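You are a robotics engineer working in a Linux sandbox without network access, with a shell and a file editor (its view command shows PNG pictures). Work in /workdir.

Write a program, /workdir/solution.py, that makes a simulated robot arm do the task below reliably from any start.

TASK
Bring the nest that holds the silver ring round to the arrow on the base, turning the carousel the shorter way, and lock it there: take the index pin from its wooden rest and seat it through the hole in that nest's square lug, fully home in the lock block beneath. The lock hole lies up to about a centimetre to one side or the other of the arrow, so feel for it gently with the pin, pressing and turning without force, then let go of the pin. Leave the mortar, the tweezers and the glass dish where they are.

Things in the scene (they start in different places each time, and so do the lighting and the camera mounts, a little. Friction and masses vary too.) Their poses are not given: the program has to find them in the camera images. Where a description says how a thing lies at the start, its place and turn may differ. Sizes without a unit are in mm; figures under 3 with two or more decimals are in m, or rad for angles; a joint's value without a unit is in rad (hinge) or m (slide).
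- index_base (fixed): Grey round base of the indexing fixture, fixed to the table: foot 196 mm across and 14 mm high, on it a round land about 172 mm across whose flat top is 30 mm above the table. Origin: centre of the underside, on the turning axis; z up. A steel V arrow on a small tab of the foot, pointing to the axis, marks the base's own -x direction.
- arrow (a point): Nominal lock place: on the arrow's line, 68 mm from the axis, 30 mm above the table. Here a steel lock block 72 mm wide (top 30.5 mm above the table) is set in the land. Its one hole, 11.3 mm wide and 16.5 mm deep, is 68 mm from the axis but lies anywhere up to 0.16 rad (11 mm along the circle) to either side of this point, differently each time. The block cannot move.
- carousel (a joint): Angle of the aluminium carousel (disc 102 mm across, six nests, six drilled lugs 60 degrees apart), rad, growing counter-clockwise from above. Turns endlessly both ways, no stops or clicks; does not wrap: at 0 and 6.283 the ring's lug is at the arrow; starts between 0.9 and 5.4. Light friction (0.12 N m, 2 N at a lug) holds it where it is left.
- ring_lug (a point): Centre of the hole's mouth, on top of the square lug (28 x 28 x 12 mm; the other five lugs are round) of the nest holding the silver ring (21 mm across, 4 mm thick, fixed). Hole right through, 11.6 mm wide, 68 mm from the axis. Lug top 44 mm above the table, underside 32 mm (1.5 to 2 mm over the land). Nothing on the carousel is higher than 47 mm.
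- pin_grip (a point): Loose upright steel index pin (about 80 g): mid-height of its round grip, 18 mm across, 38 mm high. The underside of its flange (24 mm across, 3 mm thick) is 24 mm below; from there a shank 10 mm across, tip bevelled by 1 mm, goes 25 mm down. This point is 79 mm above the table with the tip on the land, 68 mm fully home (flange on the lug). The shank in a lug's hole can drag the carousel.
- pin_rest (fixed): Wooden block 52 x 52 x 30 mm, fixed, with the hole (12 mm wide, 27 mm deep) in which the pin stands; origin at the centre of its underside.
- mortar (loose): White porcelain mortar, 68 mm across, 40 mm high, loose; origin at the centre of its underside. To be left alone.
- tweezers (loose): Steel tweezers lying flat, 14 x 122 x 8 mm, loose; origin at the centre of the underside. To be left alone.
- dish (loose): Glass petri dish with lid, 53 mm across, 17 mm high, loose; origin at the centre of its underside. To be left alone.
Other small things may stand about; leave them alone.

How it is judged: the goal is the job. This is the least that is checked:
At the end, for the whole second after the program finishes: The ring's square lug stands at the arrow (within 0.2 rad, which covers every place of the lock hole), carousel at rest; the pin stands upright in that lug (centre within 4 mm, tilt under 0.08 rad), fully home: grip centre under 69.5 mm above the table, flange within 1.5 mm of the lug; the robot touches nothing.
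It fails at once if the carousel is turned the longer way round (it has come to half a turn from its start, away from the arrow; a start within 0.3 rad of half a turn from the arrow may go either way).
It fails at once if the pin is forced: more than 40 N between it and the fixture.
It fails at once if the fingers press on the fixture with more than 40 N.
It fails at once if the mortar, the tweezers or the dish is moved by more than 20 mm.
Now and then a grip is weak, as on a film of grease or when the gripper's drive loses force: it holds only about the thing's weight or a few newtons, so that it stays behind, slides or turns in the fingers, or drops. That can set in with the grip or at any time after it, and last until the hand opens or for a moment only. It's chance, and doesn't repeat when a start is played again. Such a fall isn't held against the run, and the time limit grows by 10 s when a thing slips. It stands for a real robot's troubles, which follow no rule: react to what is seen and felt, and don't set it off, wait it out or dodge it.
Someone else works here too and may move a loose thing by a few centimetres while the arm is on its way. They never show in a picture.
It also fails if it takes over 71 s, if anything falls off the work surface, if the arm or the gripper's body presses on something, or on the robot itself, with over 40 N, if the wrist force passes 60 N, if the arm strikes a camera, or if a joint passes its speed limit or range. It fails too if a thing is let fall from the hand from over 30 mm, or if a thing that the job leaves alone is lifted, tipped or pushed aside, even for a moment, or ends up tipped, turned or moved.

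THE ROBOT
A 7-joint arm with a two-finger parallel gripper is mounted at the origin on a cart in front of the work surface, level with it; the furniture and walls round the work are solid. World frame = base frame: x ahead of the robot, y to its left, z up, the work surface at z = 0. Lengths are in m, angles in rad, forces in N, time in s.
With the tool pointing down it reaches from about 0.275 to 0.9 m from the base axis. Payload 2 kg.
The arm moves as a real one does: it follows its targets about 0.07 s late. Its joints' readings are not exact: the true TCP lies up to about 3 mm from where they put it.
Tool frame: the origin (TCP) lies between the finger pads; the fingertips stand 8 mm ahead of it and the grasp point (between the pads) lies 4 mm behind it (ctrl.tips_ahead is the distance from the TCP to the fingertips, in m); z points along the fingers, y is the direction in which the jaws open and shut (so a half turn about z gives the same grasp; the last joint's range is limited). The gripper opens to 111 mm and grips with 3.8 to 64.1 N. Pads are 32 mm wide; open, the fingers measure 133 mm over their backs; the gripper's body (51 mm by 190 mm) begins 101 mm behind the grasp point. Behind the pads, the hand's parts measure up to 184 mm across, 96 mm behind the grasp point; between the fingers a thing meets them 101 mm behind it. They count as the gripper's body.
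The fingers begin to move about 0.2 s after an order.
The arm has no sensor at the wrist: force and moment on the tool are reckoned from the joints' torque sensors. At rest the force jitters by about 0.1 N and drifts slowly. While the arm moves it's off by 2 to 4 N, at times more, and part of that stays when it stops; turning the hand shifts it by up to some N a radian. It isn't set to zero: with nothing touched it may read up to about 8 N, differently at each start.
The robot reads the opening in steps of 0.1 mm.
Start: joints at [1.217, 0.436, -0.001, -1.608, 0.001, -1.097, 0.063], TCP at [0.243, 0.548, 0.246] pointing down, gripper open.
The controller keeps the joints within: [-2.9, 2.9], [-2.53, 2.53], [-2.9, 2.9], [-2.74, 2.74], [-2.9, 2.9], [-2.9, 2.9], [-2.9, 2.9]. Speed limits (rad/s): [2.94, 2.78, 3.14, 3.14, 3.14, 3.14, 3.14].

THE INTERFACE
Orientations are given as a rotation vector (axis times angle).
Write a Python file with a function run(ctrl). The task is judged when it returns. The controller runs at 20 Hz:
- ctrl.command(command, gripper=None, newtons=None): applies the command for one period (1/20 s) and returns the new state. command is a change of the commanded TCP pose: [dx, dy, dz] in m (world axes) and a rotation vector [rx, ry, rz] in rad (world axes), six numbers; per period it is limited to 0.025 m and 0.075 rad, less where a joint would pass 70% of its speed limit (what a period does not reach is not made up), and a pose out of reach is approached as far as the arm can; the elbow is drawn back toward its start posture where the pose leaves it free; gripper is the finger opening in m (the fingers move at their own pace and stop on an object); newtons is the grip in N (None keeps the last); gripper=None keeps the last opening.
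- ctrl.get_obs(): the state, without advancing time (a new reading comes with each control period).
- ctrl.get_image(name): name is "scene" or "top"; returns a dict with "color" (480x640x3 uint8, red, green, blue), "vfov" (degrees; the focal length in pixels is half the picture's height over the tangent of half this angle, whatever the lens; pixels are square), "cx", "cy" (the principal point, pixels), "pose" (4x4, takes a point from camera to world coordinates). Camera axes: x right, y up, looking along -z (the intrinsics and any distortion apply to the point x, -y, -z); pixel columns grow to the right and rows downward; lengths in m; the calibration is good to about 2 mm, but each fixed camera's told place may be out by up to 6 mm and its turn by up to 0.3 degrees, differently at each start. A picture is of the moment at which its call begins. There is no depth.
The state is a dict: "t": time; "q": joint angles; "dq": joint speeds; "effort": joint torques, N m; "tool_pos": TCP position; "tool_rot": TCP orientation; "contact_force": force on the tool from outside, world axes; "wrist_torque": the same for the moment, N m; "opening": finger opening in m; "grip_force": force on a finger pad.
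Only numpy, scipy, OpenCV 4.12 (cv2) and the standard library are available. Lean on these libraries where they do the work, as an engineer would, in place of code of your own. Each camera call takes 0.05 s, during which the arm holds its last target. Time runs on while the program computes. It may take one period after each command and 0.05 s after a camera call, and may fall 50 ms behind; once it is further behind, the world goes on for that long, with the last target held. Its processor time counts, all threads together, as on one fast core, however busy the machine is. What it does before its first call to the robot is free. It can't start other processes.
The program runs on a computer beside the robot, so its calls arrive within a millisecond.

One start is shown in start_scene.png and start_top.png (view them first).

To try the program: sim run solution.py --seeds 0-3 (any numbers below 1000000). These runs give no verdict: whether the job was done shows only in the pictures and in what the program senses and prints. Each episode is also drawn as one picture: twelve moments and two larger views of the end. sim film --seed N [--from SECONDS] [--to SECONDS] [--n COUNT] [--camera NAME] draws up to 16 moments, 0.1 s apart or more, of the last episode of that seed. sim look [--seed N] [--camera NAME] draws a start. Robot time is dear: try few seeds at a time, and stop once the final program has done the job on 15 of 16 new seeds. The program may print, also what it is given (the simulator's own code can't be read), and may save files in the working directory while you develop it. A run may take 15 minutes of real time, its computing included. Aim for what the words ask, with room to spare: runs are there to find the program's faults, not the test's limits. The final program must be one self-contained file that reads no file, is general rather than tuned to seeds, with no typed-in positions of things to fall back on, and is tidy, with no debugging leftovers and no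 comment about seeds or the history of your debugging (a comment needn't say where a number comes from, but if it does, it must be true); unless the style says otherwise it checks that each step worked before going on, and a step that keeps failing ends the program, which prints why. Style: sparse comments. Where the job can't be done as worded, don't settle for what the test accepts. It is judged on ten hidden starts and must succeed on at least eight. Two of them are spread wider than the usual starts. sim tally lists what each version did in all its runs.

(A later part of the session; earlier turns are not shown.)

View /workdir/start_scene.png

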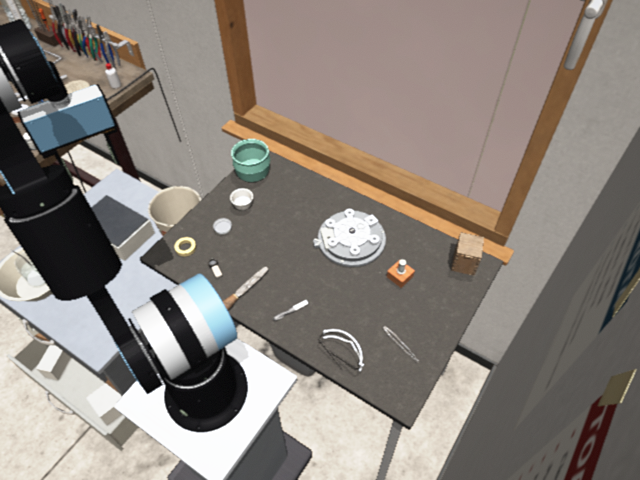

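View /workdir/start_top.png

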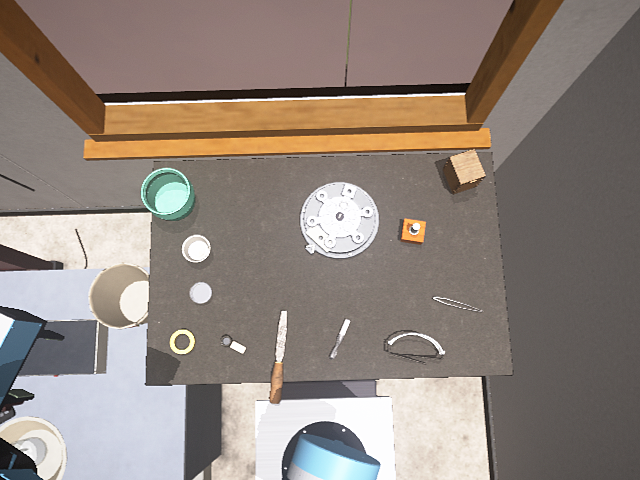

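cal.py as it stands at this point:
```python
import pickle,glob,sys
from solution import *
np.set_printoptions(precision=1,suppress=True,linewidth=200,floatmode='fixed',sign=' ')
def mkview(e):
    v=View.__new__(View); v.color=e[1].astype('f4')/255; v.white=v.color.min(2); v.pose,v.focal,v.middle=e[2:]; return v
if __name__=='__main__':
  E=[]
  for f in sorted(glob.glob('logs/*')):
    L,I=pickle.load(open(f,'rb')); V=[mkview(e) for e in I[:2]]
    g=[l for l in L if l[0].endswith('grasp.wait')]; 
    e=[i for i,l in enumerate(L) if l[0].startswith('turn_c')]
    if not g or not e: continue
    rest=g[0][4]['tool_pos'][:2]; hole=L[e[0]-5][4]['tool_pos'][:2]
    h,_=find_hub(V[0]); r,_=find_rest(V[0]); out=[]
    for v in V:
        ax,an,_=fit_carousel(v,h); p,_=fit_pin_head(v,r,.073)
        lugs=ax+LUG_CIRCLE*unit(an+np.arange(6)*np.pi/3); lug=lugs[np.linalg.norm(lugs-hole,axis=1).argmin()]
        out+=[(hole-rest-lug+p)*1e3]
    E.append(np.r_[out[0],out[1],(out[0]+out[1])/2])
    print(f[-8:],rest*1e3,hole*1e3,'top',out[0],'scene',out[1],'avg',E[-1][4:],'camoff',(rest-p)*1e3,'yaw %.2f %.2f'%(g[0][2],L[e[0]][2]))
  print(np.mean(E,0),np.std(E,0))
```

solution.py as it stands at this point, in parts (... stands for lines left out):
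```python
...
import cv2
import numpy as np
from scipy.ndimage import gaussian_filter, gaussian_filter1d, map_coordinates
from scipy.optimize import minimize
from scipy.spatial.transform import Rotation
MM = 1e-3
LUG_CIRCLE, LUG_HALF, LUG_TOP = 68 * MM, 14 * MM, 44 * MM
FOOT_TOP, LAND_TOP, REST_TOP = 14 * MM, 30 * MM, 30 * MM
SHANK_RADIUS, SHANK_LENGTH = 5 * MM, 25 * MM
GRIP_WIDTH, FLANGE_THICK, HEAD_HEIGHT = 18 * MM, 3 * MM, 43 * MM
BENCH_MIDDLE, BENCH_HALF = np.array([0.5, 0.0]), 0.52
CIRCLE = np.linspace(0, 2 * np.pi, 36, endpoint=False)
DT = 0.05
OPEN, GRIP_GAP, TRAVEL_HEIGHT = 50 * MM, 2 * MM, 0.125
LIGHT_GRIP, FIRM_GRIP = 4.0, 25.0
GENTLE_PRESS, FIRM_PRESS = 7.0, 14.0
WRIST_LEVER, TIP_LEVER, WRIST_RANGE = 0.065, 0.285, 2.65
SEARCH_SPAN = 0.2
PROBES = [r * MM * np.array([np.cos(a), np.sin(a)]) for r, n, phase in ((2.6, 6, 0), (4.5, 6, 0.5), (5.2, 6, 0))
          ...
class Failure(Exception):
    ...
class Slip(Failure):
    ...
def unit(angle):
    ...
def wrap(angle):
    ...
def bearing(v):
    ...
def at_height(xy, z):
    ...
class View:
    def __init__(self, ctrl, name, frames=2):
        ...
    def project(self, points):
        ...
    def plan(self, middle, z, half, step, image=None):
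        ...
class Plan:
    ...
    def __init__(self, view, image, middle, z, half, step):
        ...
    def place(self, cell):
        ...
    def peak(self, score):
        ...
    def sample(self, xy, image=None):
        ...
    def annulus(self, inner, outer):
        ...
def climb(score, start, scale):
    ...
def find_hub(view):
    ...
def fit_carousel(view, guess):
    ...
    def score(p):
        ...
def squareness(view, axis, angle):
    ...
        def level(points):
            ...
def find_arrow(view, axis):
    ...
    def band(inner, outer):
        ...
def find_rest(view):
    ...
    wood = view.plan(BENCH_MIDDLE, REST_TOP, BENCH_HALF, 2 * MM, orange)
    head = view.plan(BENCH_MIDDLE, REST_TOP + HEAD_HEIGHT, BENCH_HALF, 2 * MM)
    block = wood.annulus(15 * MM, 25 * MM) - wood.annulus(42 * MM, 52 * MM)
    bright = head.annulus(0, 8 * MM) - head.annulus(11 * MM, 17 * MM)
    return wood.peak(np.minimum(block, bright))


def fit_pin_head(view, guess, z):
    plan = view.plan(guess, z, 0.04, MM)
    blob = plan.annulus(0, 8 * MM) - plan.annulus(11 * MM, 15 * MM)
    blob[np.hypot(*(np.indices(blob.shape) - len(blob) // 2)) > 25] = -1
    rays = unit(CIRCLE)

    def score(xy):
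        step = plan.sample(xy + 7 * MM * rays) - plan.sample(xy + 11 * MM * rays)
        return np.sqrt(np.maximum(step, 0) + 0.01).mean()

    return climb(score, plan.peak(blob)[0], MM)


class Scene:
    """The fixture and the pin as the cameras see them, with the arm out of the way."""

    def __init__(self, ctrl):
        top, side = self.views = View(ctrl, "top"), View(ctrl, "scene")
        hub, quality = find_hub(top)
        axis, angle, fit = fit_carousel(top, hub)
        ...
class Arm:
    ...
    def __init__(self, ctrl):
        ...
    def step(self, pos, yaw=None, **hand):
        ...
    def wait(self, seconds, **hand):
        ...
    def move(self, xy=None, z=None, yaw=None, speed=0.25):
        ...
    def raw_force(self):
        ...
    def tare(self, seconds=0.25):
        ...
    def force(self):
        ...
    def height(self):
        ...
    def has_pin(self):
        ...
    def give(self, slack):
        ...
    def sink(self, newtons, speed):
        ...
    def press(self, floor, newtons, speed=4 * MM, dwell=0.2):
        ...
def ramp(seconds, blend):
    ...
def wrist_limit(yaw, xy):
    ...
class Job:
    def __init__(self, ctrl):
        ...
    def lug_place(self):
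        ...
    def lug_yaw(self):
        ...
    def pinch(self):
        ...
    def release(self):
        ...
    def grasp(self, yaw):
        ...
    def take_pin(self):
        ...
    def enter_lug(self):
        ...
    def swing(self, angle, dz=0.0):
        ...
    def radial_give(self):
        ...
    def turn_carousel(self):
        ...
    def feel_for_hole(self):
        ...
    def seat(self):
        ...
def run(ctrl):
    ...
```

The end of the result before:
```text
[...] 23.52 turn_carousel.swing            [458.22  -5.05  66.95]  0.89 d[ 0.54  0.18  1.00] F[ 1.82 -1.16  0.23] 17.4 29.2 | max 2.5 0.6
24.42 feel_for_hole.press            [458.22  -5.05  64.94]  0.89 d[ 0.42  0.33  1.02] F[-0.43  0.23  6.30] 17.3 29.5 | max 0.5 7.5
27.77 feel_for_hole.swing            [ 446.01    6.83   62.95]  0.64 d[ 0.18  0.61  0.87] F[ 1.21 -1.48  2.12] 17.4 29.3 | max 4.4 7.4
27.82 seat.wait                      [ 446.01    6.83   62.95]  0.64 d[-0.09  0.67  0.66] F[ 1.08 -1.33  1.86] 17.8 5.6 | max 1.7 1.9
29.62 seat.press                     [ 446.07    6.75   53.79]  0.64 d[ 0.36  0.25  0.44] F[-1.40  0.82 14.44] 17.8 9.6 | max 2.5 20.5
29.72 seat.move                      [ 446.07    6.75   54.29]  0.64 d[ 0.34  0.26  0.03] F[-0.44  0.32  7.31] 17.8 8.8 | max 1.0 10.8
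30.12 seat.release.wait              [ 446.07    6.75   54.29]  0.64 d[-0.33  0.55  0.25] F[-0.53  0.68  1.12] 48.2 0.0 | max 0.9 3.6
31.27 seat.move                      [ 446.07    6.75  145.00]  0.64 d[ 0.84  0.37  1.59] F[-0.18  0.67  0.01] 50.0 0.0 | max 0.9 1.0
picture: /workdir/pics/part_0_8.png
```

```bash
cd /workdir; cat solution.py hook.py > dev.py; cat >> dev.py <<'E'
_r2=run
def run(ctrl):
    try:
        job=Job(ctrl); arm=job.arm; home=arm.pos.copy(); yaw=arm.yaw
        job.take_pin(); arm.holding=False
        lug=job.lug_place(); a=arm.pos[:2].copy()
        arm.move(a+(lug-a)*.2)
        n=0
        for s in ramp(.5,.3):
            n+=1
            arm.step(np.append(a+(lug-a)*(.2+.3*s),arm.pos[2]),**({'gripper':.021} if n==2 else {}))
        arm.wait(.3,gripper=OPEN)
        arm.move(home[:2],home[2],yaw,speed=.45)
        for i in range(3): View(ctrl,'top');View(ctrl,'scene');arm.wait(.4)
    finally:
        n='logs_d/%d.pkl'%time.time_ns(); pickle.dump((LOG,IMG),open(n,'wb')); print(n)
E
mkdir -p logs_d; sim run dev.py --seeds 4-7; cat > sd.py <<'E'
import pickle,glob,cv2,numpy as np
R=[]
for f in sorted(glob.glob('logs_d/*')):
    L,I=pickle.load(open(f,'rb'))
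    c=lambda i:I[i][1][130:400,130:520,::-1]
    R.append(np.hstack([c(2),c(6),cv2.absdiff(c(6),c(0))]))
cv2.imwrite('z.png',cv2.resize(np.vstack(R),None,fx=1.6,fy=1.6,interpolation=cv2.INTER_CUBIC))
E
python3 sd.py
```

View /workdir/z.png

```text
seed 4: ran (15.27 s, 0.32 s of it while the program computed)
  peaks (forces smoothed over 0.04 s; joint_speed as a share of its limit): {'wrist_N': 7.87, 'joint_speed': 0.51}
  printed:
    logs_d/1799224968211140215.pkl
seed 5: ran (17.71 s, 0.41 s of it while the program computed)
  peaks (forces smoothed over 0.04 s; joint_speed as a share of its limit): {'wrist_N': 9.07, 'joint_speed': 0.38}
  printed:
    logs_d/1799224965236806956.pkl
seed 6: ran (16.04 s, 0.29 s of it while the program computed)
  peaks (forces smoothed over 0.04 s; joint_speed as a share of its limit): {'wrist_N': 2.44, 'joint_speed': 0.34}
  printed:
    logs_d/1799224964596690705.pkl
seed 7: ran (15.12 s, 0.27 s of it while the program computed)
  peaks (forces smoothed over 0.04 s; joint_speed as a share of its limit): {'wrist_N': 6.73, 'joint_speed': 0.35}
  printed:
    logs_d/1799224969964416148.pkl
seed 4 drawn, picture: /workdir/pics/film_28_4.png
seed 5 drawn, picture: /workdir/pics/film_28_5.png
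seed 6 drawn, picture: /workdir/pics/film_28_6.png
seed 7 drawn, picture: /workdir/pics/film_28_7.png
4 run
```

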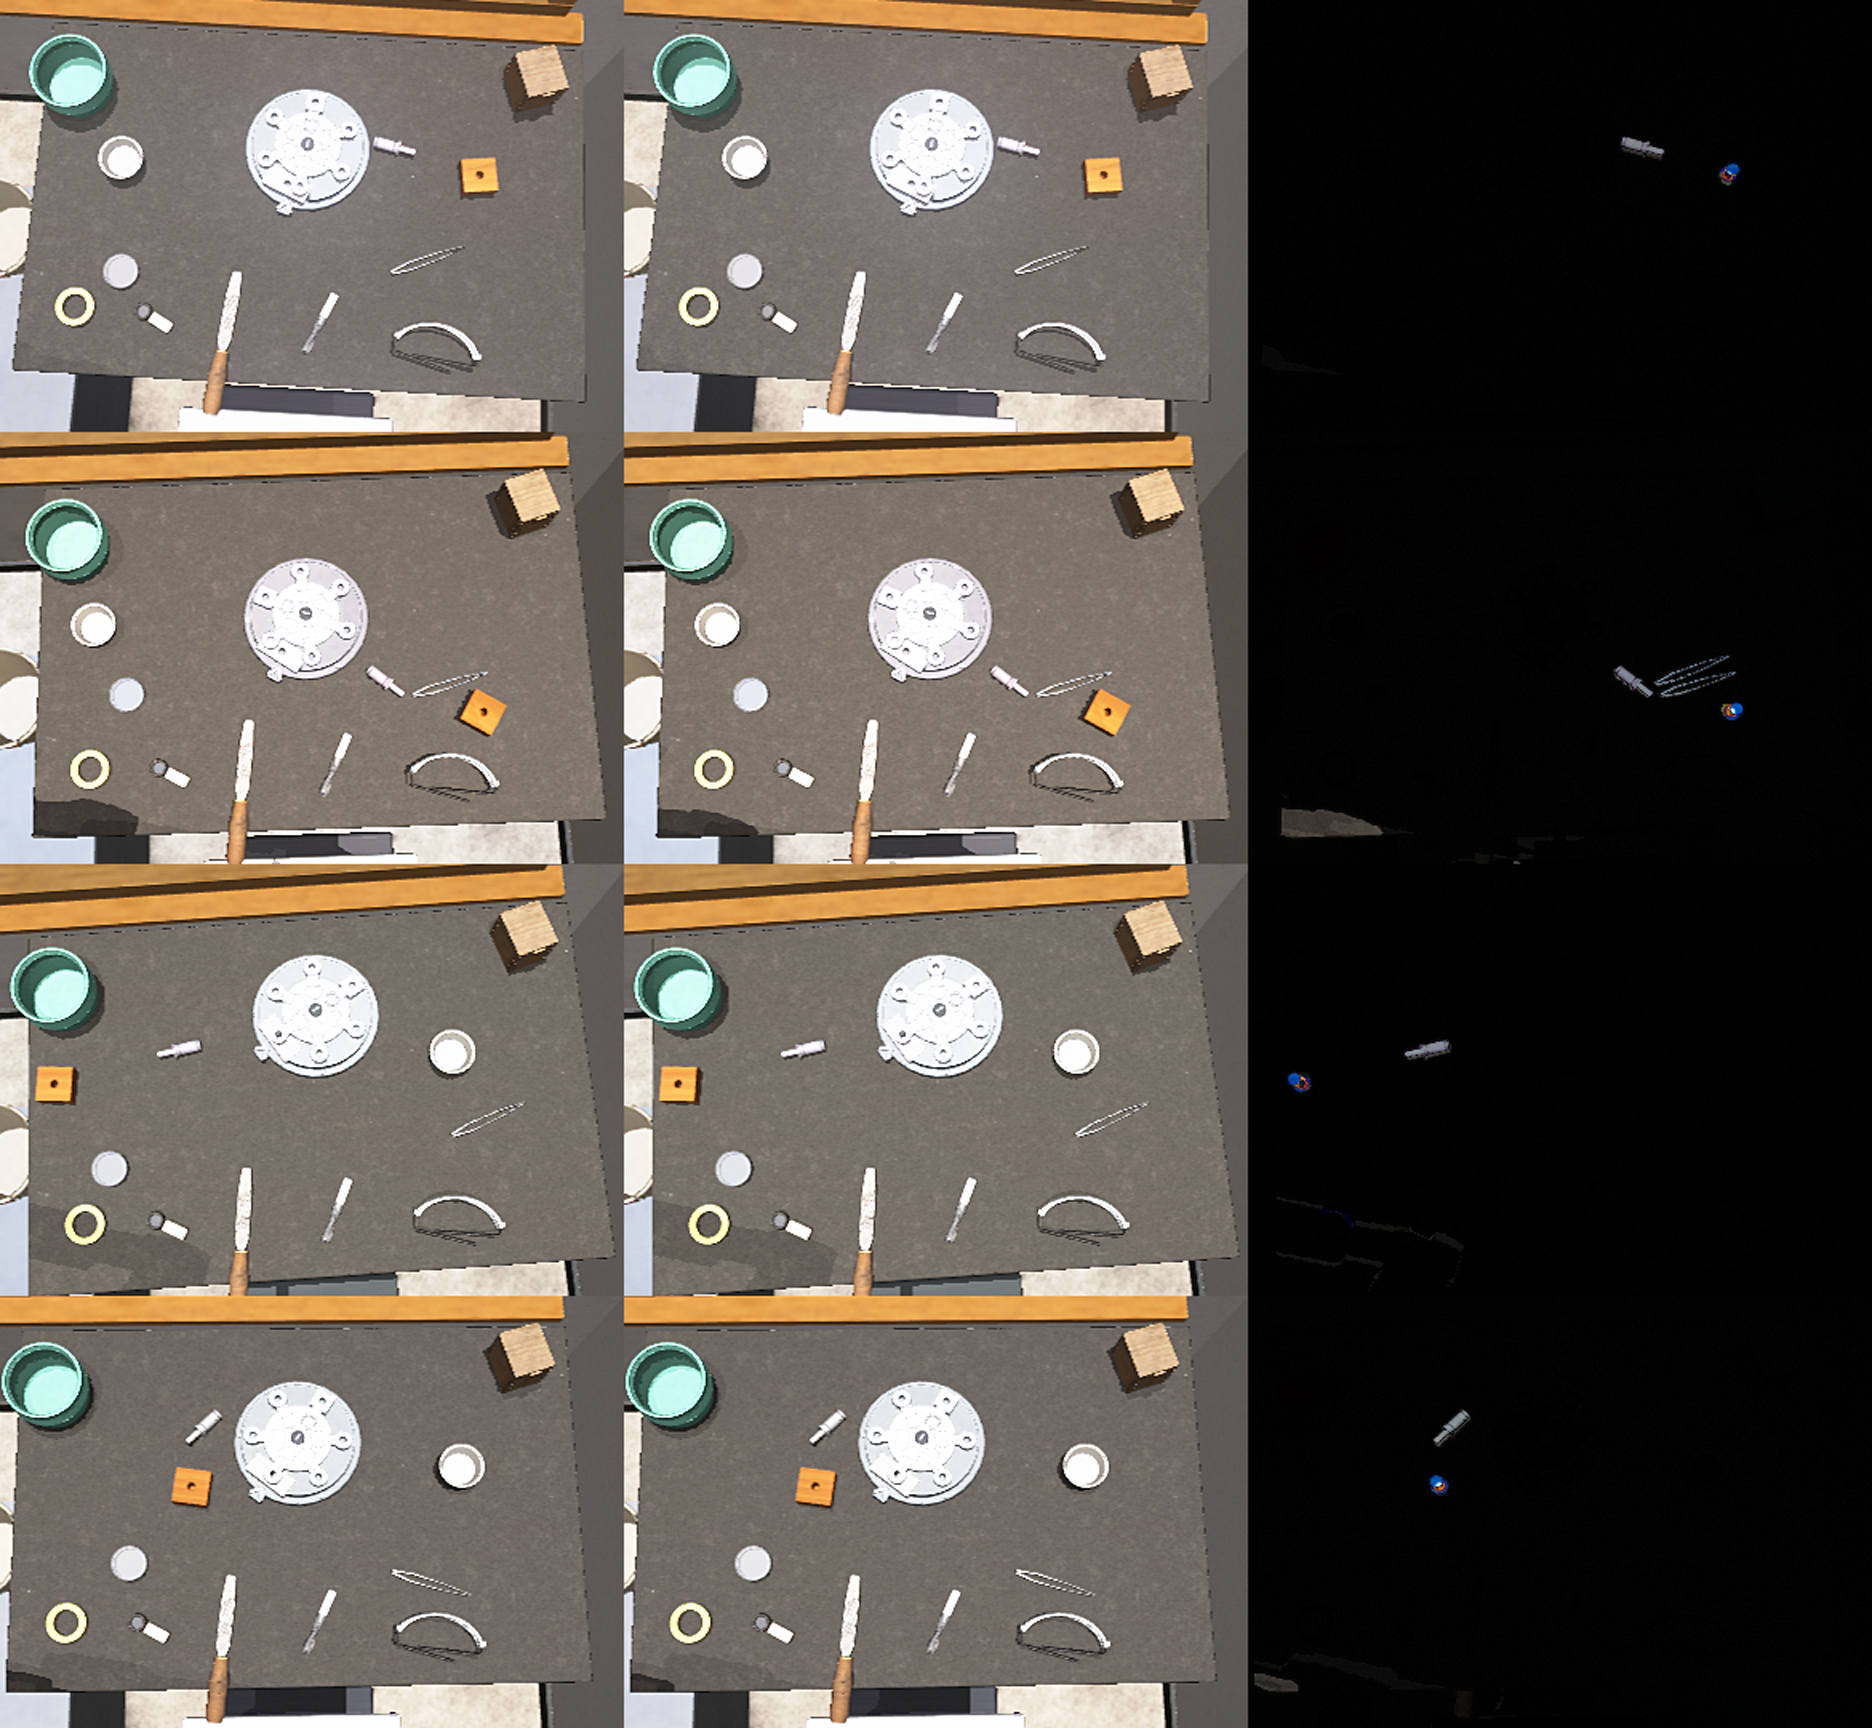

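```bash
cd /workdir; python3 - <<'E'
s=open('solution.py').read()
vis=s[s.index("def unit("):s.index("class Scene:")]
head='''"""Turn the carousel's ring nest to the arrow, dragging it with the index pin, and lock it there."""
import cv2
import numpy as np
from scipy.ndimage import gaussian_filter, gaussian_filter1d, map_coordinates
from scipy.optimize import minimize
from scipy.spatial.transform import Rotation

MM, DT = 1e-3, 0.05
CIRCLE = np.linspace(0, 2 * np.pi, 36, endpoint=False)
BENCH_MIDDLE, BENCH_HALF = np.array([0.5, 0.0]), 0.52  # the area searched in the pictures

LUG_CIRCLE, LUG_HALF, LUG_TOP = 68 * MM, 14 * MM, 44 * MM
FOOT_TOP, LAND_TOP, REST_TOP = 14 * MM, 30 * MM, 30 * MM
SHANK_LENGTH, FLANGE_THICK, HEAD_HEIGHT = 25 * MM, 3 * MM, 43 * MM
GRIP_WIDTH, GRIP_TO_TIP = 18 * MM, 49 * MM
LYING_HEIGHT, LYING_SLOPE = 10.4 * MM, 0.075  # of the pin's axis, lying on head and flange

PAD_HALF, OPEN, GRIP_GAP, CARRY_HEIGHT, CLEAR_HEIGHT = 16 * MM, 50 * MM, 2 * MM, 0.107, 0.14
LIGHT_GRIP, FIRM_GRIP = 4.0, 25.0
GENTLE_PRESS, FIRM_PRESS, SIDE_LIMIT = 7.0, 14.0, 15.0
WRIST_LEVER, TIP_LEVER, WRIST_RANGE = 0.065, 0.285, 2.65
SEARCH_SPAN, PICK_LEAN, ATTEMPTS = 0.2, 0.52, 4


class Failure(Exception):
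    pass


class Slip(Failure):
    """A step went wrong in a way that a fresh grip may mend."""


'''
vis=vis.replace("def fit_pin_head(view, guess, z):\n    plan = view.plan(guess, z, 0.04, MM)","def fit_pin_head(view, guess):\n    plan = view.plan(guess, REST_TOP + HEAD_HEIGHT, 0.04, MM)")
rest='''def find_lying_pin(view, before):
    """Grip centre and head-to-tip bearing of a pin-shaped bright patch that is new on the bench."""
    new = np.clip(view.white - before.white, 0, 0.3)
    coarse = view.plan(BENCH_MIDDLE, LYING_HEIGHT, BENCH_HALF, 2 * MM, new)
    blobs = coarse.annulus(0, 8 * MM) - coarse.annulus(30 * MM, 45 * MM)
    along, across = np.mgrid[-27:58:1.5, -19.5:20:1.5].reshape(2, -1) * MM
    radius = np.select([along < -19 * MM, along < 21 * MM, along < 24 * MM, along < GRIP_TO_TIP],
                       [-1, 9 * MM, 12 * MM, 5 * MM], -1)
    shape = np.clip((radius - abs(across)) / (3 * MM) + 0.5, 0, 1)
    shape = (shape - shape.mean()) / np.linalg.norm(shape - shape.mean())
    fits = []
    for _ in range(3):
        spot, _ = coarse.peak(blobs)
        blobs[np.linalg.norm(coarse.place(np.indices(blobs.shape).T).T - spot[:, None, None], axis=0) < 0.05] = -1
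        plan = view.plan(spot, LYING_HEIGHT, 0.1, MM, new)

        def score(p):
            seen = plan.sample(p[:2] + np.outer(along, unit(p[2])) + np.outer(across, unit(p[2] + np.pi / 2)))
            return seen @ shape / (np.linalg.norm(seen - seen.mean()) + 0.3)

        starts = [np.append(spot + d * unit(a), a) for a in CIRCLE for d in (-12 * MM, 0, 8 * MM)]
        start = max(starts, key=score)
        flipped = np.append(start[:2] + 30 * MM * unit(start[2]), start[2] + np.pi)
        fits += [climb(score, p, np.array([3 * MM, 3 * MM, 0.1])) for p in (start, flipped)]
    p, quality = max(fits, key=lambda fit: fit[1])
    return p[:2], p[2], quality


class Scene:
    """The fixture and the pin's rest as both cameras see them, with the arm out of the way."""

    def __init__(self, ctrl):
        self.top, side = View(ctrl, "top"), View(ctrl, "scene")
        hub, quality = find_hub(self.top)
        axis, angle, fit = fit_carousel(self.top, hub)
        if quality < 0.12 or fit < 0.45:
            raise Failure("the carousel is not to be seen")
        self.arrow, quality = find_arrow(self.top, axis)
        if quality < 0.06:
            raise Failure("the arrow is not to be seen")
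        rest, found = find_rest(self.top)
        head, quality = fit_pin_head(self.top, rest)
        self.pin_in_rest = found > 0.2 and quality > 0.55
        self.top_pin = head
        evidence = squareness(self.top, axis, angle).sum(1)

        axis2, angle2, fit2 = fit_carousel(side, axis)
        head2, quality2 = fit_pin_head(side, head + axis2 - axis)
        twist = wrap(6 * (angle2 - angle)) / 6
        if fit2 > 0.5 and abs(twist) < 0.04:
            evidence += squareness(side, axis2, angle + twist)[:, 1]
            angle += twist / 2
            if quality2 > 0.45 and np.linalg.norm(head2 - head - axis2 + axis) < 7 * MM:
                axis, head = (axis + axis2) / 2, (head + head2) / 2
        self.axis, self.pin = axis, head
        self.lug = angle + evidence.argmax() * np.pi / 3


# ---------------------------------------------------------------- arm

def orientation(yaw, lean):
    """Tool down with its x axis at the bearing yaw, then the fingers leant toward that bearing."""
    return Rotation.from_euler("xyz", [np.pi, -lean, yaw])


def wrist_limit(yaw, xy):
    return np.clip(yaw, bearing(xy) - WRIST_RANGE, bearing(xy) + WRIST_RANGE)


def ramp(seconds, blend):
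    """Progress from 0 to 1 for each period: constant speed, eased in and out."""
    ease = np.hanning(round(blend / DT) + 2)[1:-1]
    speed = np.convolve(np.ones(int(np.ceil(seconds / DT))), ease)
    return np.cumsum(speed) / speed.sum()


def probe_pattern(spacing, reach, stretch=1.0):
    """Hexagonal grid round the origin (left out), nearest first; x counts less by the stretch."""
    i, j = np.mgrid[-6:7, -6:7].reshape(2, -1)
    points = spacing * np.column_stack([i + j / 2, j * np.sqrt(3) / 2])
    distance = np.round(np.hypot(points[:, 0] / stretch, points[:, 1]), 6)
    order = np.lexsort([bearing(points.T), distance])[1:]
    return points[order[distance[order] <= reach]]


class Arm:
    """Keeps the commanded pose and the force's zero."""

    def __init__(self, ctrl):
        self.ctrl, self.obs = ctrl, ctrl.get_obs()
        self.pos = np.array(self.obs["tool_pos"])
        self.turn = Rotation.from_rotvec(self.obs["tool_rot"])
        self.yaw, self.lean = bearing(self.turn.as_matrix()[:, 0]), 0.0
        self.zero = self.raw_force()
        self.holding = False

    def step(self, pos, **hand):
        turn = orientation(self.yaw, self.lean)
        change = np.append(pos - self.pos, (turn * self.turn.inv()).as_rotvec())
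        self.pos, self.turn = np.array(pos), turn
        self.obs = self.ctrl.command(change, **hand)
        if self.holding and self.spread < -3 * MM:
            raise Slip("the pin has left the fingers")

    def wait(self, seconds, **hand):
        for _ in range(round(seconds / DT)):
            self.step(self.pos, **hand)

    def move(self, xy=None, z=None, yaw=None, lean=None, speed=0.25):
        now = self.pos[:2], self.pos[2], self.yaw, self.lean
        start = np.hstack(now)
        change = np.hstack([old if new is None else new for old, new in zip(now, (xy, z, yaw, lean))]) - start
        distance, angle = np.linalg.norm(change[:3]), np.hypot(change[3], 1.7 * change[4])
        for s in ramp(max(distance / speed, angle / 1.35, DT), min(0.4, 0.1 + 4 * distance + angle)):
            pose = start + s * change
            self.yaw, self.lean = pose[3:]
            self.step(pose[:3])

    def settle(self):
        """Make up what a joint's speed limit has cut from a long move."""
        self.wait(0.25)
        turn = Rotation.from_rotvec(self.obs["tool_rot"])
        goal, start = self.pos, np.array(self.obs["tool_pos"])
        if np.linalg.norm(goal - start) > 4 * MM or (turn * self.turn.inv()).magnitude() > 0.03:
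            change = np.append(goal - start, (self.turn * turn.inv()).as_rotvec())
            for share in np.diff(ramp(0.8, 0.2), prepend=0):
                self.obs = self.ctrl.command(share * change)

    def raw_force(self):
        # The force's error acts as if at the wrist, so the moment about that point is nearly free of it.
        f, m = self.obs["contact_force"], self.obs["wrist_torque"]
        side = (np.array([-m[1], m[0]]) - WRIST_LEVER * f[:2]) / (TIP_LEVER - WRIST_LEVER)
        return np.append(side, f[2])

    def tare(self, seconds=0.25):
        readings = []
        for _ in range(round(seconds / DT)):
            self.step(self.pos)
            readings.append(self.raw_force())
        self.zero = np.mean(readings[-3:], 0)

    @property
    def force(self):
        return self.raw_force() - self.zero

    @property
    def height(self):
        return self.obs["tool_pos"][2]

    @property
    def spread(self):
        """How much wider the fingers stand than the pin's grip."""
        return self.obs["opening"] - GRIP_WIDTH

    def give(self, slack):
        """One period's sideways step that eases the sideways force."""
        side = self.force[:2]
        size = np.linalg.norm(side)
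        return side / max(size, slack) * min(0.1 * max(size - slack, 0), 0.6) * MM

    def sink(self, newtons, speed):
        """One period's vertical step toward pressing with the given force."""
        push = self.force[2]
        if push < 0.5 * newtons:
            return -speed * DT
        return np.clip((push - newtons) * 0.002 * MM * newtons, -speed * DT, 0.4 * MM)

    def press(self, floor, newtons, speed=5 * MM, dwell=0.2):
        """Sink, yielding sideways; True if stopped by something above the floor."""
        heights, n = [], round(dwell / DT)
        for _ in range(round(10 / DT)):
            if self.height <= floor:
                return False
            heights = heights + [self.height] if self.force[2] > 0.7 * newtons else []
            if len(heights) >= n and heights[-n] - heights[-1] < 0.15 * MM:
                return True
            if self.holding and self.spread > 2 * MM and self.force[2] > 2:
                return True  # the flange is prising the fingers apart
            aside = np.zeros(2) if self.lean else self.give(0.8 + 0.12 * max(self.force[2], 0))
            self.step(self.pos + np.append(aside, self.sink(newtons, speed)))
        raise Failure("the hand does not go down")

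    def probe(self, places, newtons, lift, depth):
        """The tip has landed beside a hole: try the places in turn until it sinks by the depth."""
        top = self.height
        for place in places:
            self.move(z=top + lift)
            self.move(place)
            self.tare(0.15)
            if not self.press(top - depth, newtons):
                return True
        return False

    def open(self, width=OPEN):
        self.holding = False
        self.wait(0.35, gripper=width, newtons=FIRM_GRIP)
        for _ in range(round(1 / DT)):
            if self.obs["opening"] > width - 8 * MM:
                return
            self.wait(DT)
        raise Failure("the hand does not open")

    def pinch(self):
        """Close lightly on the standing pin and let it draw the hand to the middle of its hole."""
        self.tare(0.3)
        start, jaws = self.pos[:2].copy(), unit(self.yaw + np.pi / 2)
        self.wait(0.45, gripper=0, newtons=LIGHT_GRIP)
        for _ in range(round(2 / DT)):
            if abs(self.force[:2] @ jaws) < 0.8 and self.spread < 1.5 * MM:
                break
            self.step(self.pos + np.append(jaws * (self.give(0.2) @ jaws), 0))
        drawn = (self.pos[:2] - start) @ jaws
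        self.move(self.pos[:2] + jaws * np.clip(3 * drawn, -0.4 * MM, 0.4 * MM))
        if abs(self.spread) > 3 * MM:
            raise Slip("the fingers do not close on the pin")

    def grasp(self, yaw):
        """Two pinches, the second after a quarter turn to the given yaw, centre the pin both ways."""
        self.pinch()
        self.open()
        self.move(yaw=yaw)
        self.pinch()
        self.holding = True
        self.wait(0.25, newtons=FIRM_GRIP)


def crosswise(yaw, xy):
    return yaw - np.copysign(np.pi / 2, yaw - bearing(xy))


# ---------------------------------------------------------------- job

class Job:
    def __init__(self, ctrl):
        self.ctrl = ctrl
        self.scene = scene = Scene(ctrl)
        if not scene.pin_in_rest:
            raise Failure("the pin is not to be seen in its rest")
        self.arm = Arm(ctrl)
        self.lookout = self.arm.pos[:2], self.arm.pos[2], self.arm.yaw
        self.axis, self.rest, self.angle = scene.axis, scene.pin, scene.lug
        self.arrow = scene.lug + wrap(scene.arrow - scene.lug)
        self.way = np.sign(self.arrow - self.angle)
        # The jaws stay along the lug circle, so the pin is dragged by a pad and not by friction.
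        middle = (self.angle + self.arrow) / 2 - bearing(self.axis)
        self.yaw_offset = -np.pi * np.round(middle / np.pi)
        # From the pin's tip up to the TCP, with the fingertips on the flange.
        self.hang = SHANK_LENGTH + FLANGE_THICK + ctrl.tips_ahead
        self.land = None  # TCP height with the tip on the land, once felt
        self.in_lug = False

    def lug_place(self):
        return self.axis + LUG_CIRCLE * unit(self.angle)

    def lug_yaw(self):
        return wrist_limit(self.angle + self.yaw_offset, self.lug_place())

    def take_pin(self):
        arm = self.arm
        yaw = wrist_limit(self.lug_yaw(), self.rest)
        arm.wait(DT, gripper=OPEN)
        arm.move(self.rest, CARRY_HEIGHT + 10 * MM, crosswise(yaw, self.rest), 0, speed=0.35)
        arm.settle()
        arm.move(z=REST_TOP - SHANK_LENGTH + self.hang + GRIP_GAP, speed=0.15)
        arm.grasp(yaw)
        # The pin's felt place shows the cameras' offset, which the fixture shares.
        self.rest = arm.pos[:2].copy()
        self.axis = self.scene.axis + self.rest - self.scene.pin
        arm.move(z=CARRY_HEIGHT, speed=0.12)

    def enter_lug(self):
        arm = self.arm
        lug, top = self.lug_place(), LUG_TOP + self.hang
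        arm.move(lug, yaw=self.lug_yaw())
        # In a light grip the pin slides back until its flange meets the fingertips,
        # so heights stay true even if it has crept down on the way.
        arm.wait(DT, newtons=LIGHT_GRIP)
        arm.tare(0.15)
        arm.move(z=top + GRIP_GAP + 3 * MM, speed=0.06)
        if arm.force[2] < 3:
            arm.tare()
        if arm.press(top - 7 * MM, FIRM_PRESS, speed=6 * MM):
            if not arm.probe(lug + probe_pattern(2.6 * MM, 7 * MM), GENTLE_PRESS, 1.5 * MM, 2.5 * MM):
                raise Failure("the pin does not find the lug's hole")
        self.in_lug = True
        self.touch_down()

    def touch_down(self):
        """With the pin in the lug, find the land (or the lock hole) below and fix the axis from here."""
        arm = self.arm
        nominal = LAND_TOP + self.hang - MM
        arm.wait(DT, newtons=LIGHT_GRIP)
        if self.land is None:
            if not arm.press(nominal - 6 * MM, FIRM_PRESS, speed=6 * MM) or arm.height > nominal + 5 * MM:
                raise Slip("the pin does not reach the land")
            self.land = arm.height
        elif not arm.press(self.land - 3 * MM, FIRM_PRESS, speed=6 * MM):
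            return
        arm.wait(DT, newtons=FIRM_GRIP)
        arm.move(z=self.land + 2 * MM)
        self.axis = arm.pos[:2] - LUG_CIRCLE * unit(self.angle)

    def swing(self, angle, dz=0.0):
        """One period along the lug circle, whose axis shifts to ease any radial force."""
        arm = self.arm
        if np.linalg.norm(arm.force[:2]) > SIDE_LIMIT:
            raise Slip("the carousel resists")
        if arm.spread > 3 * MM:
            raise Slip("the pin forces the fingers apart")
        out = unit(self.angle)
        radial = arm.force[:2] @ out
        self.axis = self.axis + out * np.clip(0.06 * (radial - np.clip(radial, -0.8, 0.8)), -0.4, 0.4) * MM
        self.angle = angle
        arm.yaw = self.lug_yaw()
        arm.step(np.append(self.lug_place(), arm.pos[2] + dz))

    def turn_carousel(self):
        start, end = self.angle, self.arrow - self.way * SEARCH_SPAN
        for s in ramp(abs(end - start) * LUG_CIRCLE / 0.045 + DT, 0.6):
            self.swing(start + s * (end - start))

    def feel_for_hole(self):
        """Slide the lightly pressed pin to and fro across the lock block until it sinks."""
        arm = self.arm
        for way, speed, span in ((1, 6 * MM, 0.03), (-1, 4 * MM, 0.08), (1, 4 * MM, 0.08)):
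            arm.tare()
            if not arm.press(self.land - 2 * MM, GENTLE_PRESS, speed=4 * MM):
                return
            sunk = min(arm.height, self.land + MM) - 2.5 * MM
            for _ in range(round(12 / DT)):
                if arm.height < sunk:
                    return
                if way * self.way * (self.angle - self.arrow) > SEARCH_SPAN + span:
                    break
                borne = arm.force[2] > 0.5 * GENTLE_PRESS
                advance = way * self.way * speed * DT / LUG_CIRCLE if borne else 0
                self.swing(self.angle + advance, arm.sink(GENTLE_PRESS, 4 * MM))
            arm.move(z=self.land + 2 * MM)
        raise Failure("no lock hole felt near the arrow")

    def seat(self):
        arm = self.arm
        home = self.land - (LAND_TOP + SHANK_LENGTH - LUG_TOP)
        arm.wait(DT, newtons=LIGHT_GRIP)
        arm.press(home + 2 * MM, FIRM_PRESS, speed=8 * MM, dwell=0.5)
        stopped = arm.press(home - 4 * MM, GENTLE_PRESS + 3, speed=3 * MM, dwell=0.3)
        if not stopped or arm.height > home + 1.5 * MM:
            raise Slip("the pin does not go home")
        arm.move(z=arm.pos[2] + 0.3 * MM)
        arm.open()
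        arm.move(z=CLEAR_HEIGHT, speed=0.12)

    def regrip_in_lug(self):
        arm = self.arm
        self.in_lug = False
        level = (self.land or LAND_TOP + self.hang) + GRIP_GAP + MM
        yaw = self.lug_yaw()
        arm.move(z=level + 12 * MM, speed=0.12)
        arm.move(yaw=crosswise(yaw, arm.pos))
        arm.tare()
        if arm.press(level, GENTLE_PRESS, speed=12 * MM, dwell=DT):
            raise Failure("something is in the fingers' way at the lug")
        arm.grasp(yaw)
        self.in_lug = True
        self.touch_down()

    def stand_up(self, grip, heading):
        """Pick the lying pin up with the hand leaning one way; leaning the other, stand it in its rest."""
        arm = self.arm
        yaw = bearing(grip) + wrap(2 * (heading - bearing(grip))) / 2
        sense = np.sign(np.cos(heading - yaw))
        corner = self.ctrl.tips_ahead * np.cos(PICK_LEAN) + PAD_HALF * np.sin(PICK_LEAN)
        arm.wait(DT, gripper=34 * MM)
        arm.move(grip - 2 * MM * unit(heading), CARRY_HEIGHT, yaw, sense * PICK_LEAN, speed=0.4)
        arm.settle()
        arm.tare(0.1)
        arm.press(corner + 5 * MM, 4, speed=0.05, dwell=DT)
        arm.tare(0.15)
        if not arm.press(corner - 5 * MM, 5, dwell=0.1) or arm.height > corner + 5 * MM:
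            raise Failure("the fingers cannot get down beside the fallen pin")
        arm.move(z=arm.height + MM)
        arm.wait(0.45, gripper=0, newtons=LIGHT_GRIP)
        arm.wait(0.2, newtons=FIRM_GRIP)
        if abs(arm.spread) > 2 * MM:
            raise Slip("the fingers do not close on the fallen pin")
        arm.holding = True
        tip = np.append((GRIP_TO_TIP + 2 * MM) * unit(heading),
                        LYING_HEIGHT + LYING_SLOPE * GRIP_TO_TIP - corner - 1.7 * MM)
        tip = arm.turn.inv().apply(tip)

        # The hand ends up on the side of the rest that faces the middle of the bench.
        side = bearing(self.rest) - np.copysign(np.pi / 2, self.rest[1])
        yaw = bearing(self.rest) + wrap(side + (sense < 0) * np.pi - bearing(self.rest))
        lean = sense * (PICK_LEAN - np.pi / 2 - LYING_SLOPE)
        over = at_height(self.rest, REST_TOP) - orientation(yaw, lean).apply(tip)
        arm.move(z=CLEAR_HEIGHT, speed=0.2)
        arm.move(over[:2], yaw=yaw, lean=0)
        arm.move(z=over[2] + 25 * MM, lean=lean)
        arm.settle()
        arm.move(z=over[2] + 6 * MM, speed=0.06)
        arm.tare()
        if arm.press(over[2] - 8 * MM, 4, speed=8 * MM):
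            frame = np.array([unit(side), unit(side + np.pi / 2)])
            places = over[:2] + probe_pattern(3 * MM, 5.5 * MM, stretch=1.7) @ frame
            if not arm.probe(places, 4, 2 * MM, 5 * MM):
                raise Failure("the fallen pin does not go back into its rest")
        arm.press(over[2] - 15 * MM, 4, speed=15 * MM)
        arm.open(40 * MM)
        arm.move(z=CLEAR_HEIGHT - 20 * MM, speed=0.15)

    def fetch_again(self):
        """Let go, find the pin wherever it is now, and bring it into the lug with a fresh grip."""
        arm = self.arm
        arm.open()
        if self.in_lug:
            return self.regrip_in_lug()
        arm.move(z=max(arm.pos[2], CLEAR_HEIGHT))
        arm.move(*self.lookout, 0, speed=0.45)
        scene = Scene(self.ctrl)
        self.angle += wrap(scene.lug - self.angle)
        if not (scene.pin_in_rest and np.linalg.norm(scene.top_pin - self.scene.top_pin) < 6 * MM):
            grip, heading, quality = find_lying_pin(scene.top, self.scene.top)
            if quality < 0.6:
                arm.move(self.lug_place(), CLEAR_HEIGHT, crosswise(self.lug_yaw(), self.lug_place()), speed=0.4)
                try:
                    return self.regrip_in_lug()
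                except Slip:
                    if self.in_lug:
                        raise
                    raise Failure("the pin is not in its rest, in the lug or free on the bench") from None
            self.stand_up(grip + self.rest - self.scene.top_pin, heading)
        self.fetch()

    def fetch(self):
        self.take_pin()
        self.enter_lug()

    def lock(self):
        for attempt in range(ATTEMPTS):
            try:
                (self.fetch_again if attempt else self.fetch)()
                if self.arm.pos[2] > self.land:
                    self.turn_carousel()
                    self.feel_for_hole()
                return self.seat()
            except Slip as reason:
                print(f"at {self.arm.obs['t']:.1f} s: {reason}")
        raise Failure(f"{ATTEMPTS} attempts have failed")


def run(ctrl):
    try:
        Job(ctrl).lock()
        print("the carousel is locked")
    except Failure as reason:
        print("stopped:", reason)
'''
open('solution.py','w').write(head+vis+rest)
E
cat > tl.py <<'E'
import pickle,glob,time
from solution import *
from cal import mkview
for f in sorted(glob.glob('logs_d/*')):
    L,I=pickle.load(open(f,'rb')); a,b=mkview(I[0]),mkview(I[2]); t=time.process_time()
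    print(find_lying_pin(b,a),time.process_time()-t,find_lying_pin(a,b)[2],find_rest(b)[1],fit_pin_head(b,find_rest(b)[0])[1])
print(probe_pattern(2.6*MM,7*MM).shape,(probe_pattern(3*MM,5.5*MM,1.7)*1e3).round(1).tolist())
E
python3 tl.py; sim tally
```

```text
(array([ 0.6, -0.1]), np.float64(4.486975618425362), np.float64(0.9040238003637487)) 0.45901796799999994 0.6323688171203974 0.2279886 0.43992191553115845
(array([ 0.4, -0.1]), np.float64(4.016406395815031), np.float64(0.884816518629383)) 0.33934458600000017 0.6843467095954876 0.22856194 0.3675563335418701
(array([ 0.5,  0.2]), np.float64(1.744123368214843), np.float64(0.9033310665175358)) 0.3027728820000002 0.5499638963586688 0.22294691 0.46100834012031555
(array([ 0.6,  0.1]), np.float64(2.3381516700962175), np.float64(0.8955381312309346)) 0.32916320100000007 0.6741847577063872 0.2562771 0.4591306149959564
(30, 2) [[3.0, 0.0], [-3.0, 0.0], [-1.5, -2.6], [1.5, -2.6], [1.5, 2.6], [-1.5, 2.6], [6.0, 0.0], [-6.0, 0.0], [-4.5, -2.6], [4.5, -2.6], [4.5, 2.6], [-4.5, 2.6], [-7.5, -2.6], [7.5, -2.6], [7.5, 2.6], [-7.5, 2.6], [0.0, -5.2], [0.0, 5.2], [9.0, 0.0], [-9.0, 0.0], [-3.0, -5.2], [3.0, -5.2], [3.0, 5.2], [-3.0, 5.2]]
version 1, grab.py: 2 runs, on seeds 0-1; peak wrist force 0 N, highest fall 0 mm, largest shift of a thing to be left alone 0 mm
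version 2, grab.py: 14 runs, on seeds 2-15; peak wrist force 0 N, highest fall 0 mm, largest shift of a thing to be left alone 0 mm
version 3, e1.py: 1 runs, on seeds 3; peak wrist force 15 N, highest fall 0 mm, largest shift of a thing to be left alone 0 mm
version 4, dev.py: 1 runs, on seeds 3; peak wrist force 13 N, highest fall 0 mm, largest shift of a thing to be left alone 0 mm
version 5, dev.py: 6 runs, on seeds 4-9; peak wrist force 19 N, highest fall 0 mm, largest shift of a thing to be left alone 0 mm
version 6, dev.py: 4 runs, on seeds 4-7; peak wrist force 9 N, highest fall 68 mm, largest shift of a thing to be left alone 28 mm
The program as it stands hasn't run.
```

```bash
cd /workdir; sim film --seed 5 --from 1 --to 16 --n 16 --camera top
```

```text
picture: /workdir/pics/part_1_5.png
```

View /workdir/pics/part_1_5.png

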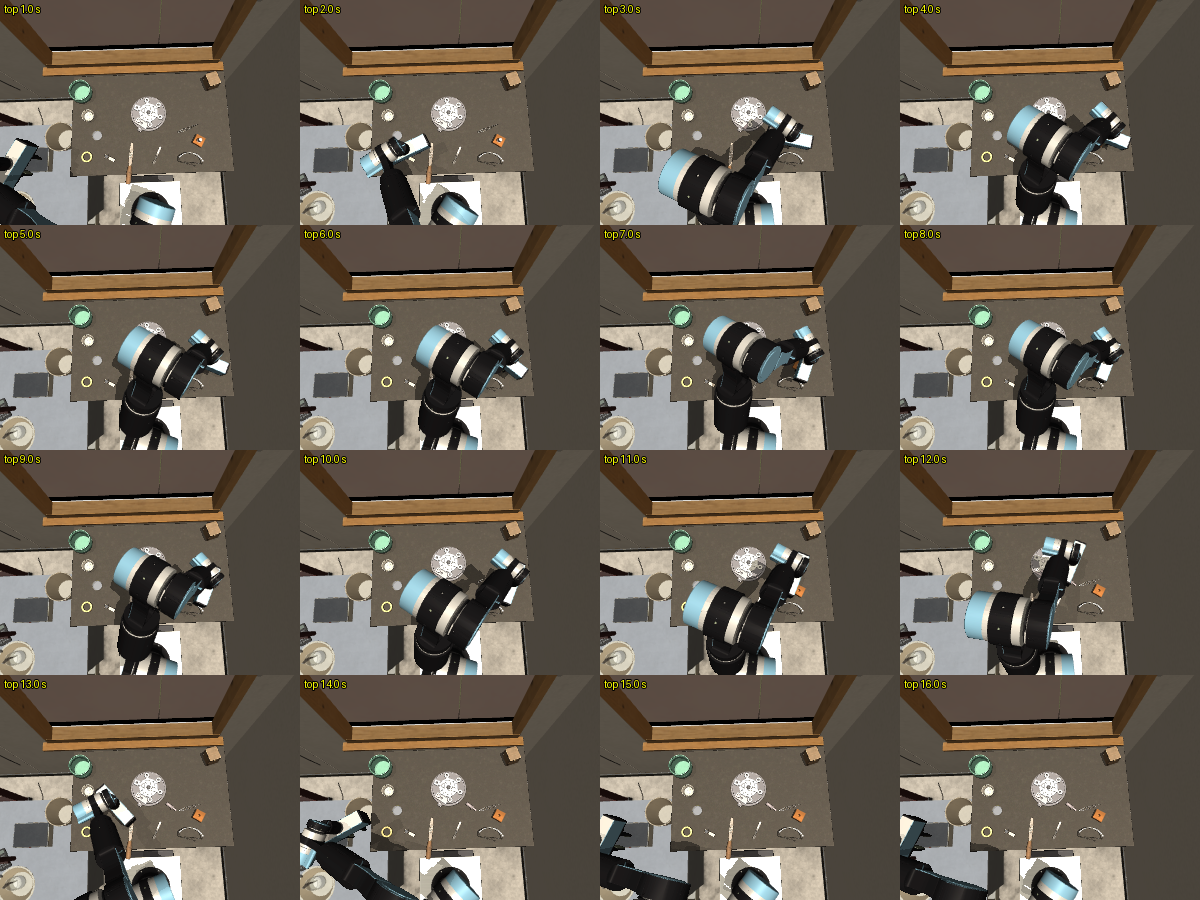

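```bash
cd /workdir; sim film --seed 5 --from 1 --to 13 --n 4 --camera scene; sim film --seed 5 --from 9 --to 13 --n 9 --camera scene; python3 -c "
import cv2,numpy as np
a=cv2.imread('pics/part_2_5.png');b=cv2.imread('pics/part_3_5.png');print(a.shape,b.shape)"
```

View /workdir/pics/part_2_5.png

```text
picture: /workdir/pics/part_2_5.png
picture: /workdir/pics/part_3_5.png
(900, 1200, 3) (900, 1200, 3)
```

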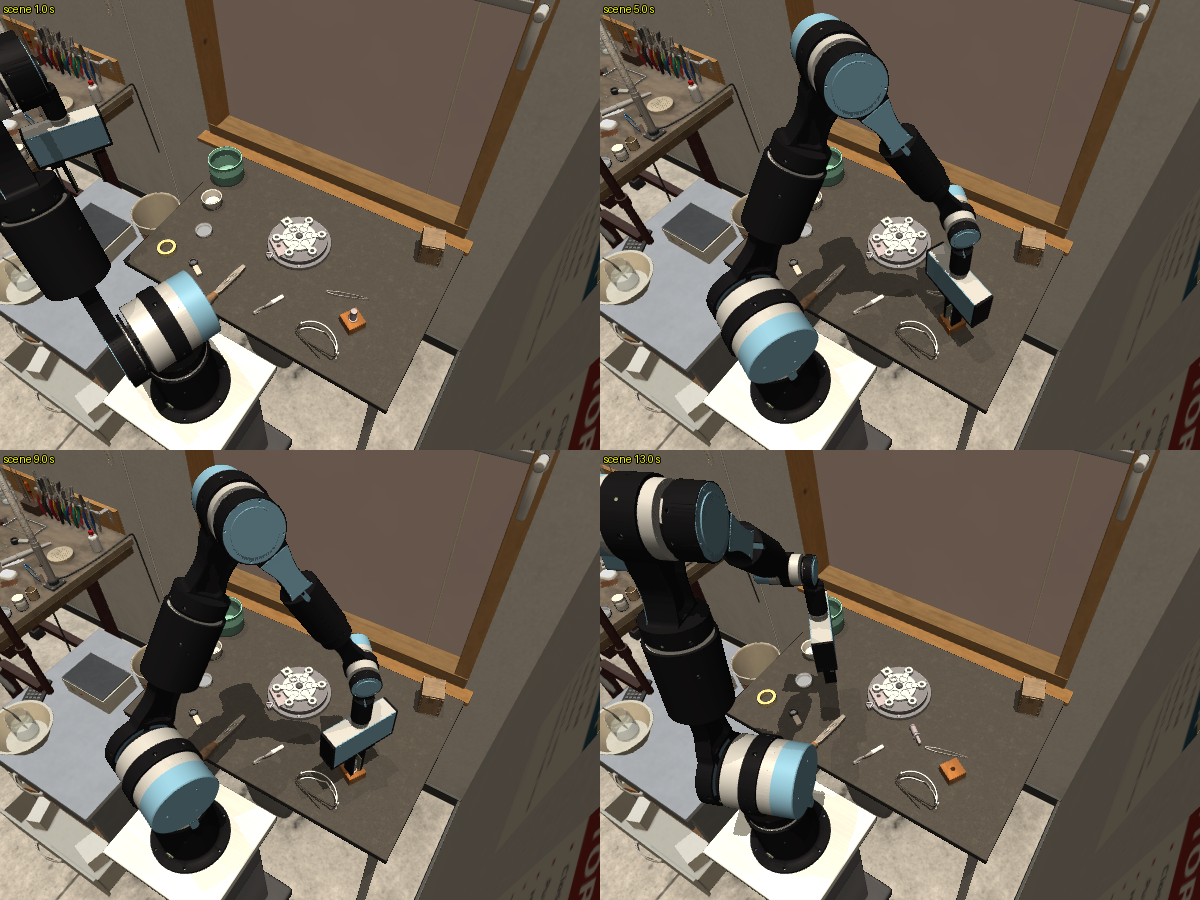

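```bash
cd /workdir; sim film --seed 5 --from 10.5 --to 12.9 --n 9 --camera scene; python3 -c "
import cv2,numpy as np
a=cv2.imread('pics/part_4_5.png')
R=[np.hstack([a[300*i+150:300*i+240,400*j+170:400*j+280] for j in range(3)]) for i in range(3)]
cv2.imwrite('z.png',cv2.resize(np.vstack(R),None,fx=4,fy=4,interpolation=cv2.INTER_CUBIC))"
```

View /workdir/z.png

```text
picture: /workdir/pics/part_4_5.png
```

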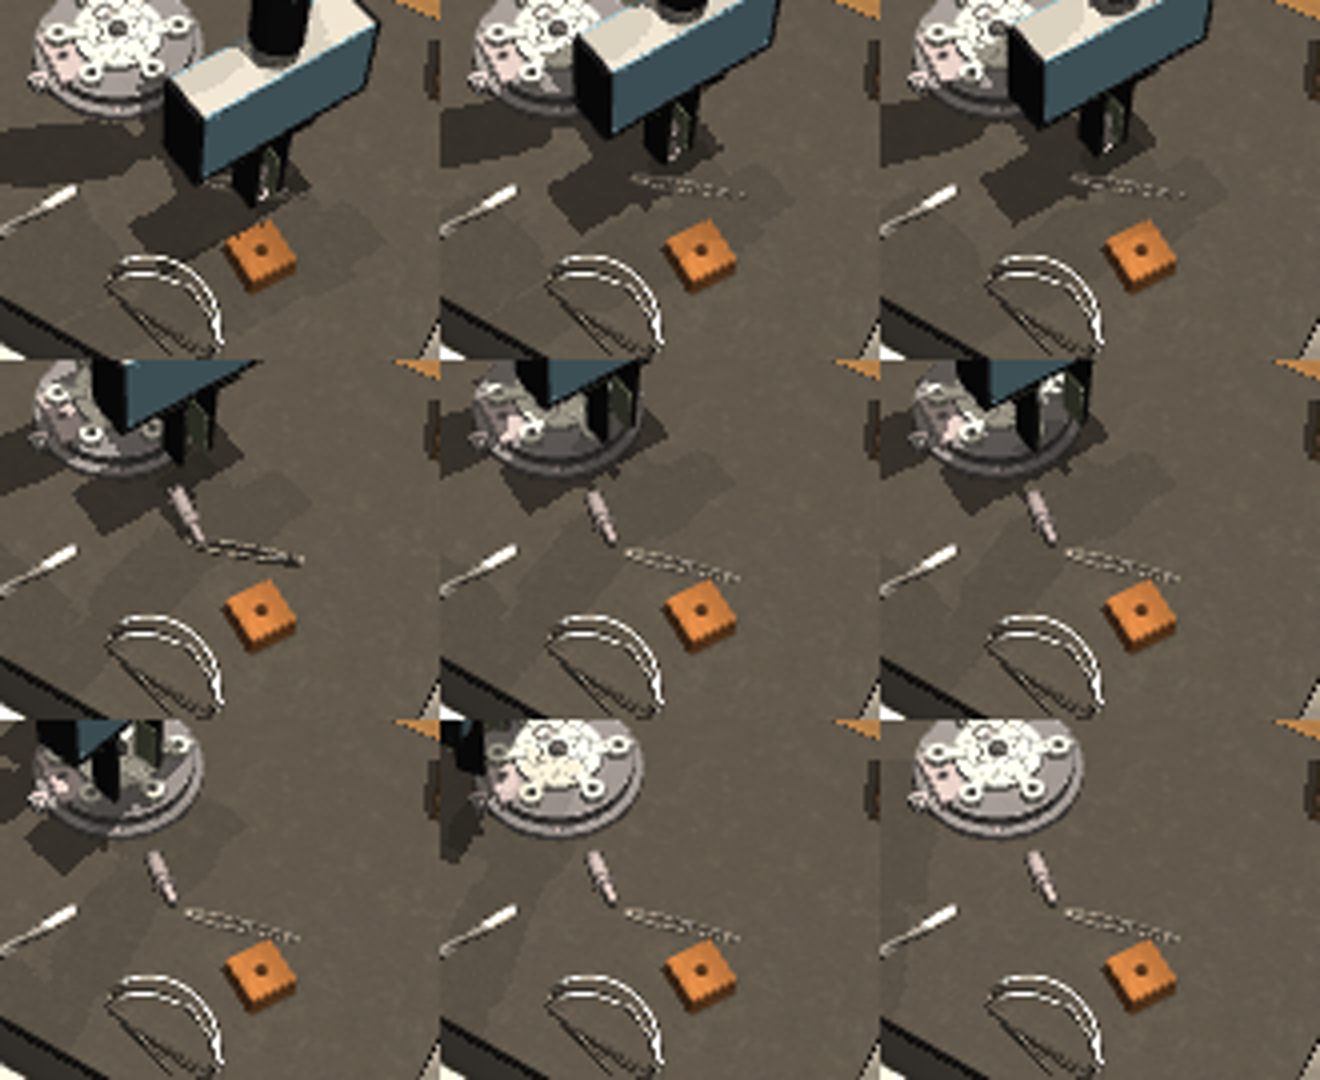

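```bash
cd /workdir; sed -i 's/found > 0.2 and quality > 0.55/found > 0.35 and quality > 0.6/; s/if quality < 0.6:/if quality < 0.77:/' solution.py
cat > inj.py <<'E'

ST={'n':0,'on':0,'done':False}
_Ai=Arm.__init__
class W:
    def __init__(s,c): s.c=c; s.g=None
    def get_obs(s): return s.c.get_obs()
    def command(s,ch,**h):
        if 'gripper' in h: s.g=h['gripper']
        if ST['on']>0:
            ST['on']-=1
            if s.g: ST['on']=0
            h['gripper']=WIDTH if ST['on'] else s.g
        return s.c.command(ch,**h)
def _ai(self,ctrl): _Ai(self,W(ctrl))
Arm.__init__=_ai
def INJECT(arm,names):
    if not ST['done'] and '.'.join(names[::-1]).endswith(PHASE):
        ST['n']+=1
        if ST['n']==TICK: ST['on']=LONG; ST['done']=True; print('inject',arm.obs['t'])
E
mk(){ (cat solution.py hook.py inj.py; echo "PHASE,TICK,LONG,WIDTH=$1") > dev.py; }; declare -f mk > mk.sh
mk "'enter_lug.move',6,9,.021"; sim run dev.py --seeds 4,6,7 | grep -v drawn
```

```text
seed 4: ran (50.95 s, 1.1 s of it while the program computed)
  peaks (forces smoothed over 0.04 s; joint_speed as a share of its limit): {'wrist_N': 23.0, 'joint_speed': 0.71}
  printed:
    inject 9.1917
    at 9.8 s: the pin has left the fingers
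    stopped: the fallen pin does not go back into its rest
    logs/1799225377026442369.pkl
seed 6: ran (78.55 s, 0.95 s of it while the program computed)
  peaks (forces smoothed over 0.04 s; joint_speed as a share of its limit): {'wrist_N': 11.15, 'joint_speed': 0.39}
  printed:
    at 8.9 s: the pin has left the fingers
    inject 23.125
    at 23.8 s: the pin has left the fingers
    the carousel is locked
    logs/1799225440374042675.pkl
seed 7: stopped at 14.71 s: the arm or the gripper's body pressed on something with over 40 N (14.71 s, 0.75 s of it while the program computed)
  peaks (forces smoothed over 0.04 s; joint_speed as a share of its limit): {'wrist_N': 48.23, 'joint_speed': 0.38}
  printed:
    inject 8.9917
    at 9.6 s: the pin has left the fingers
    logs/1799225312031276708.pkl
3 run
```

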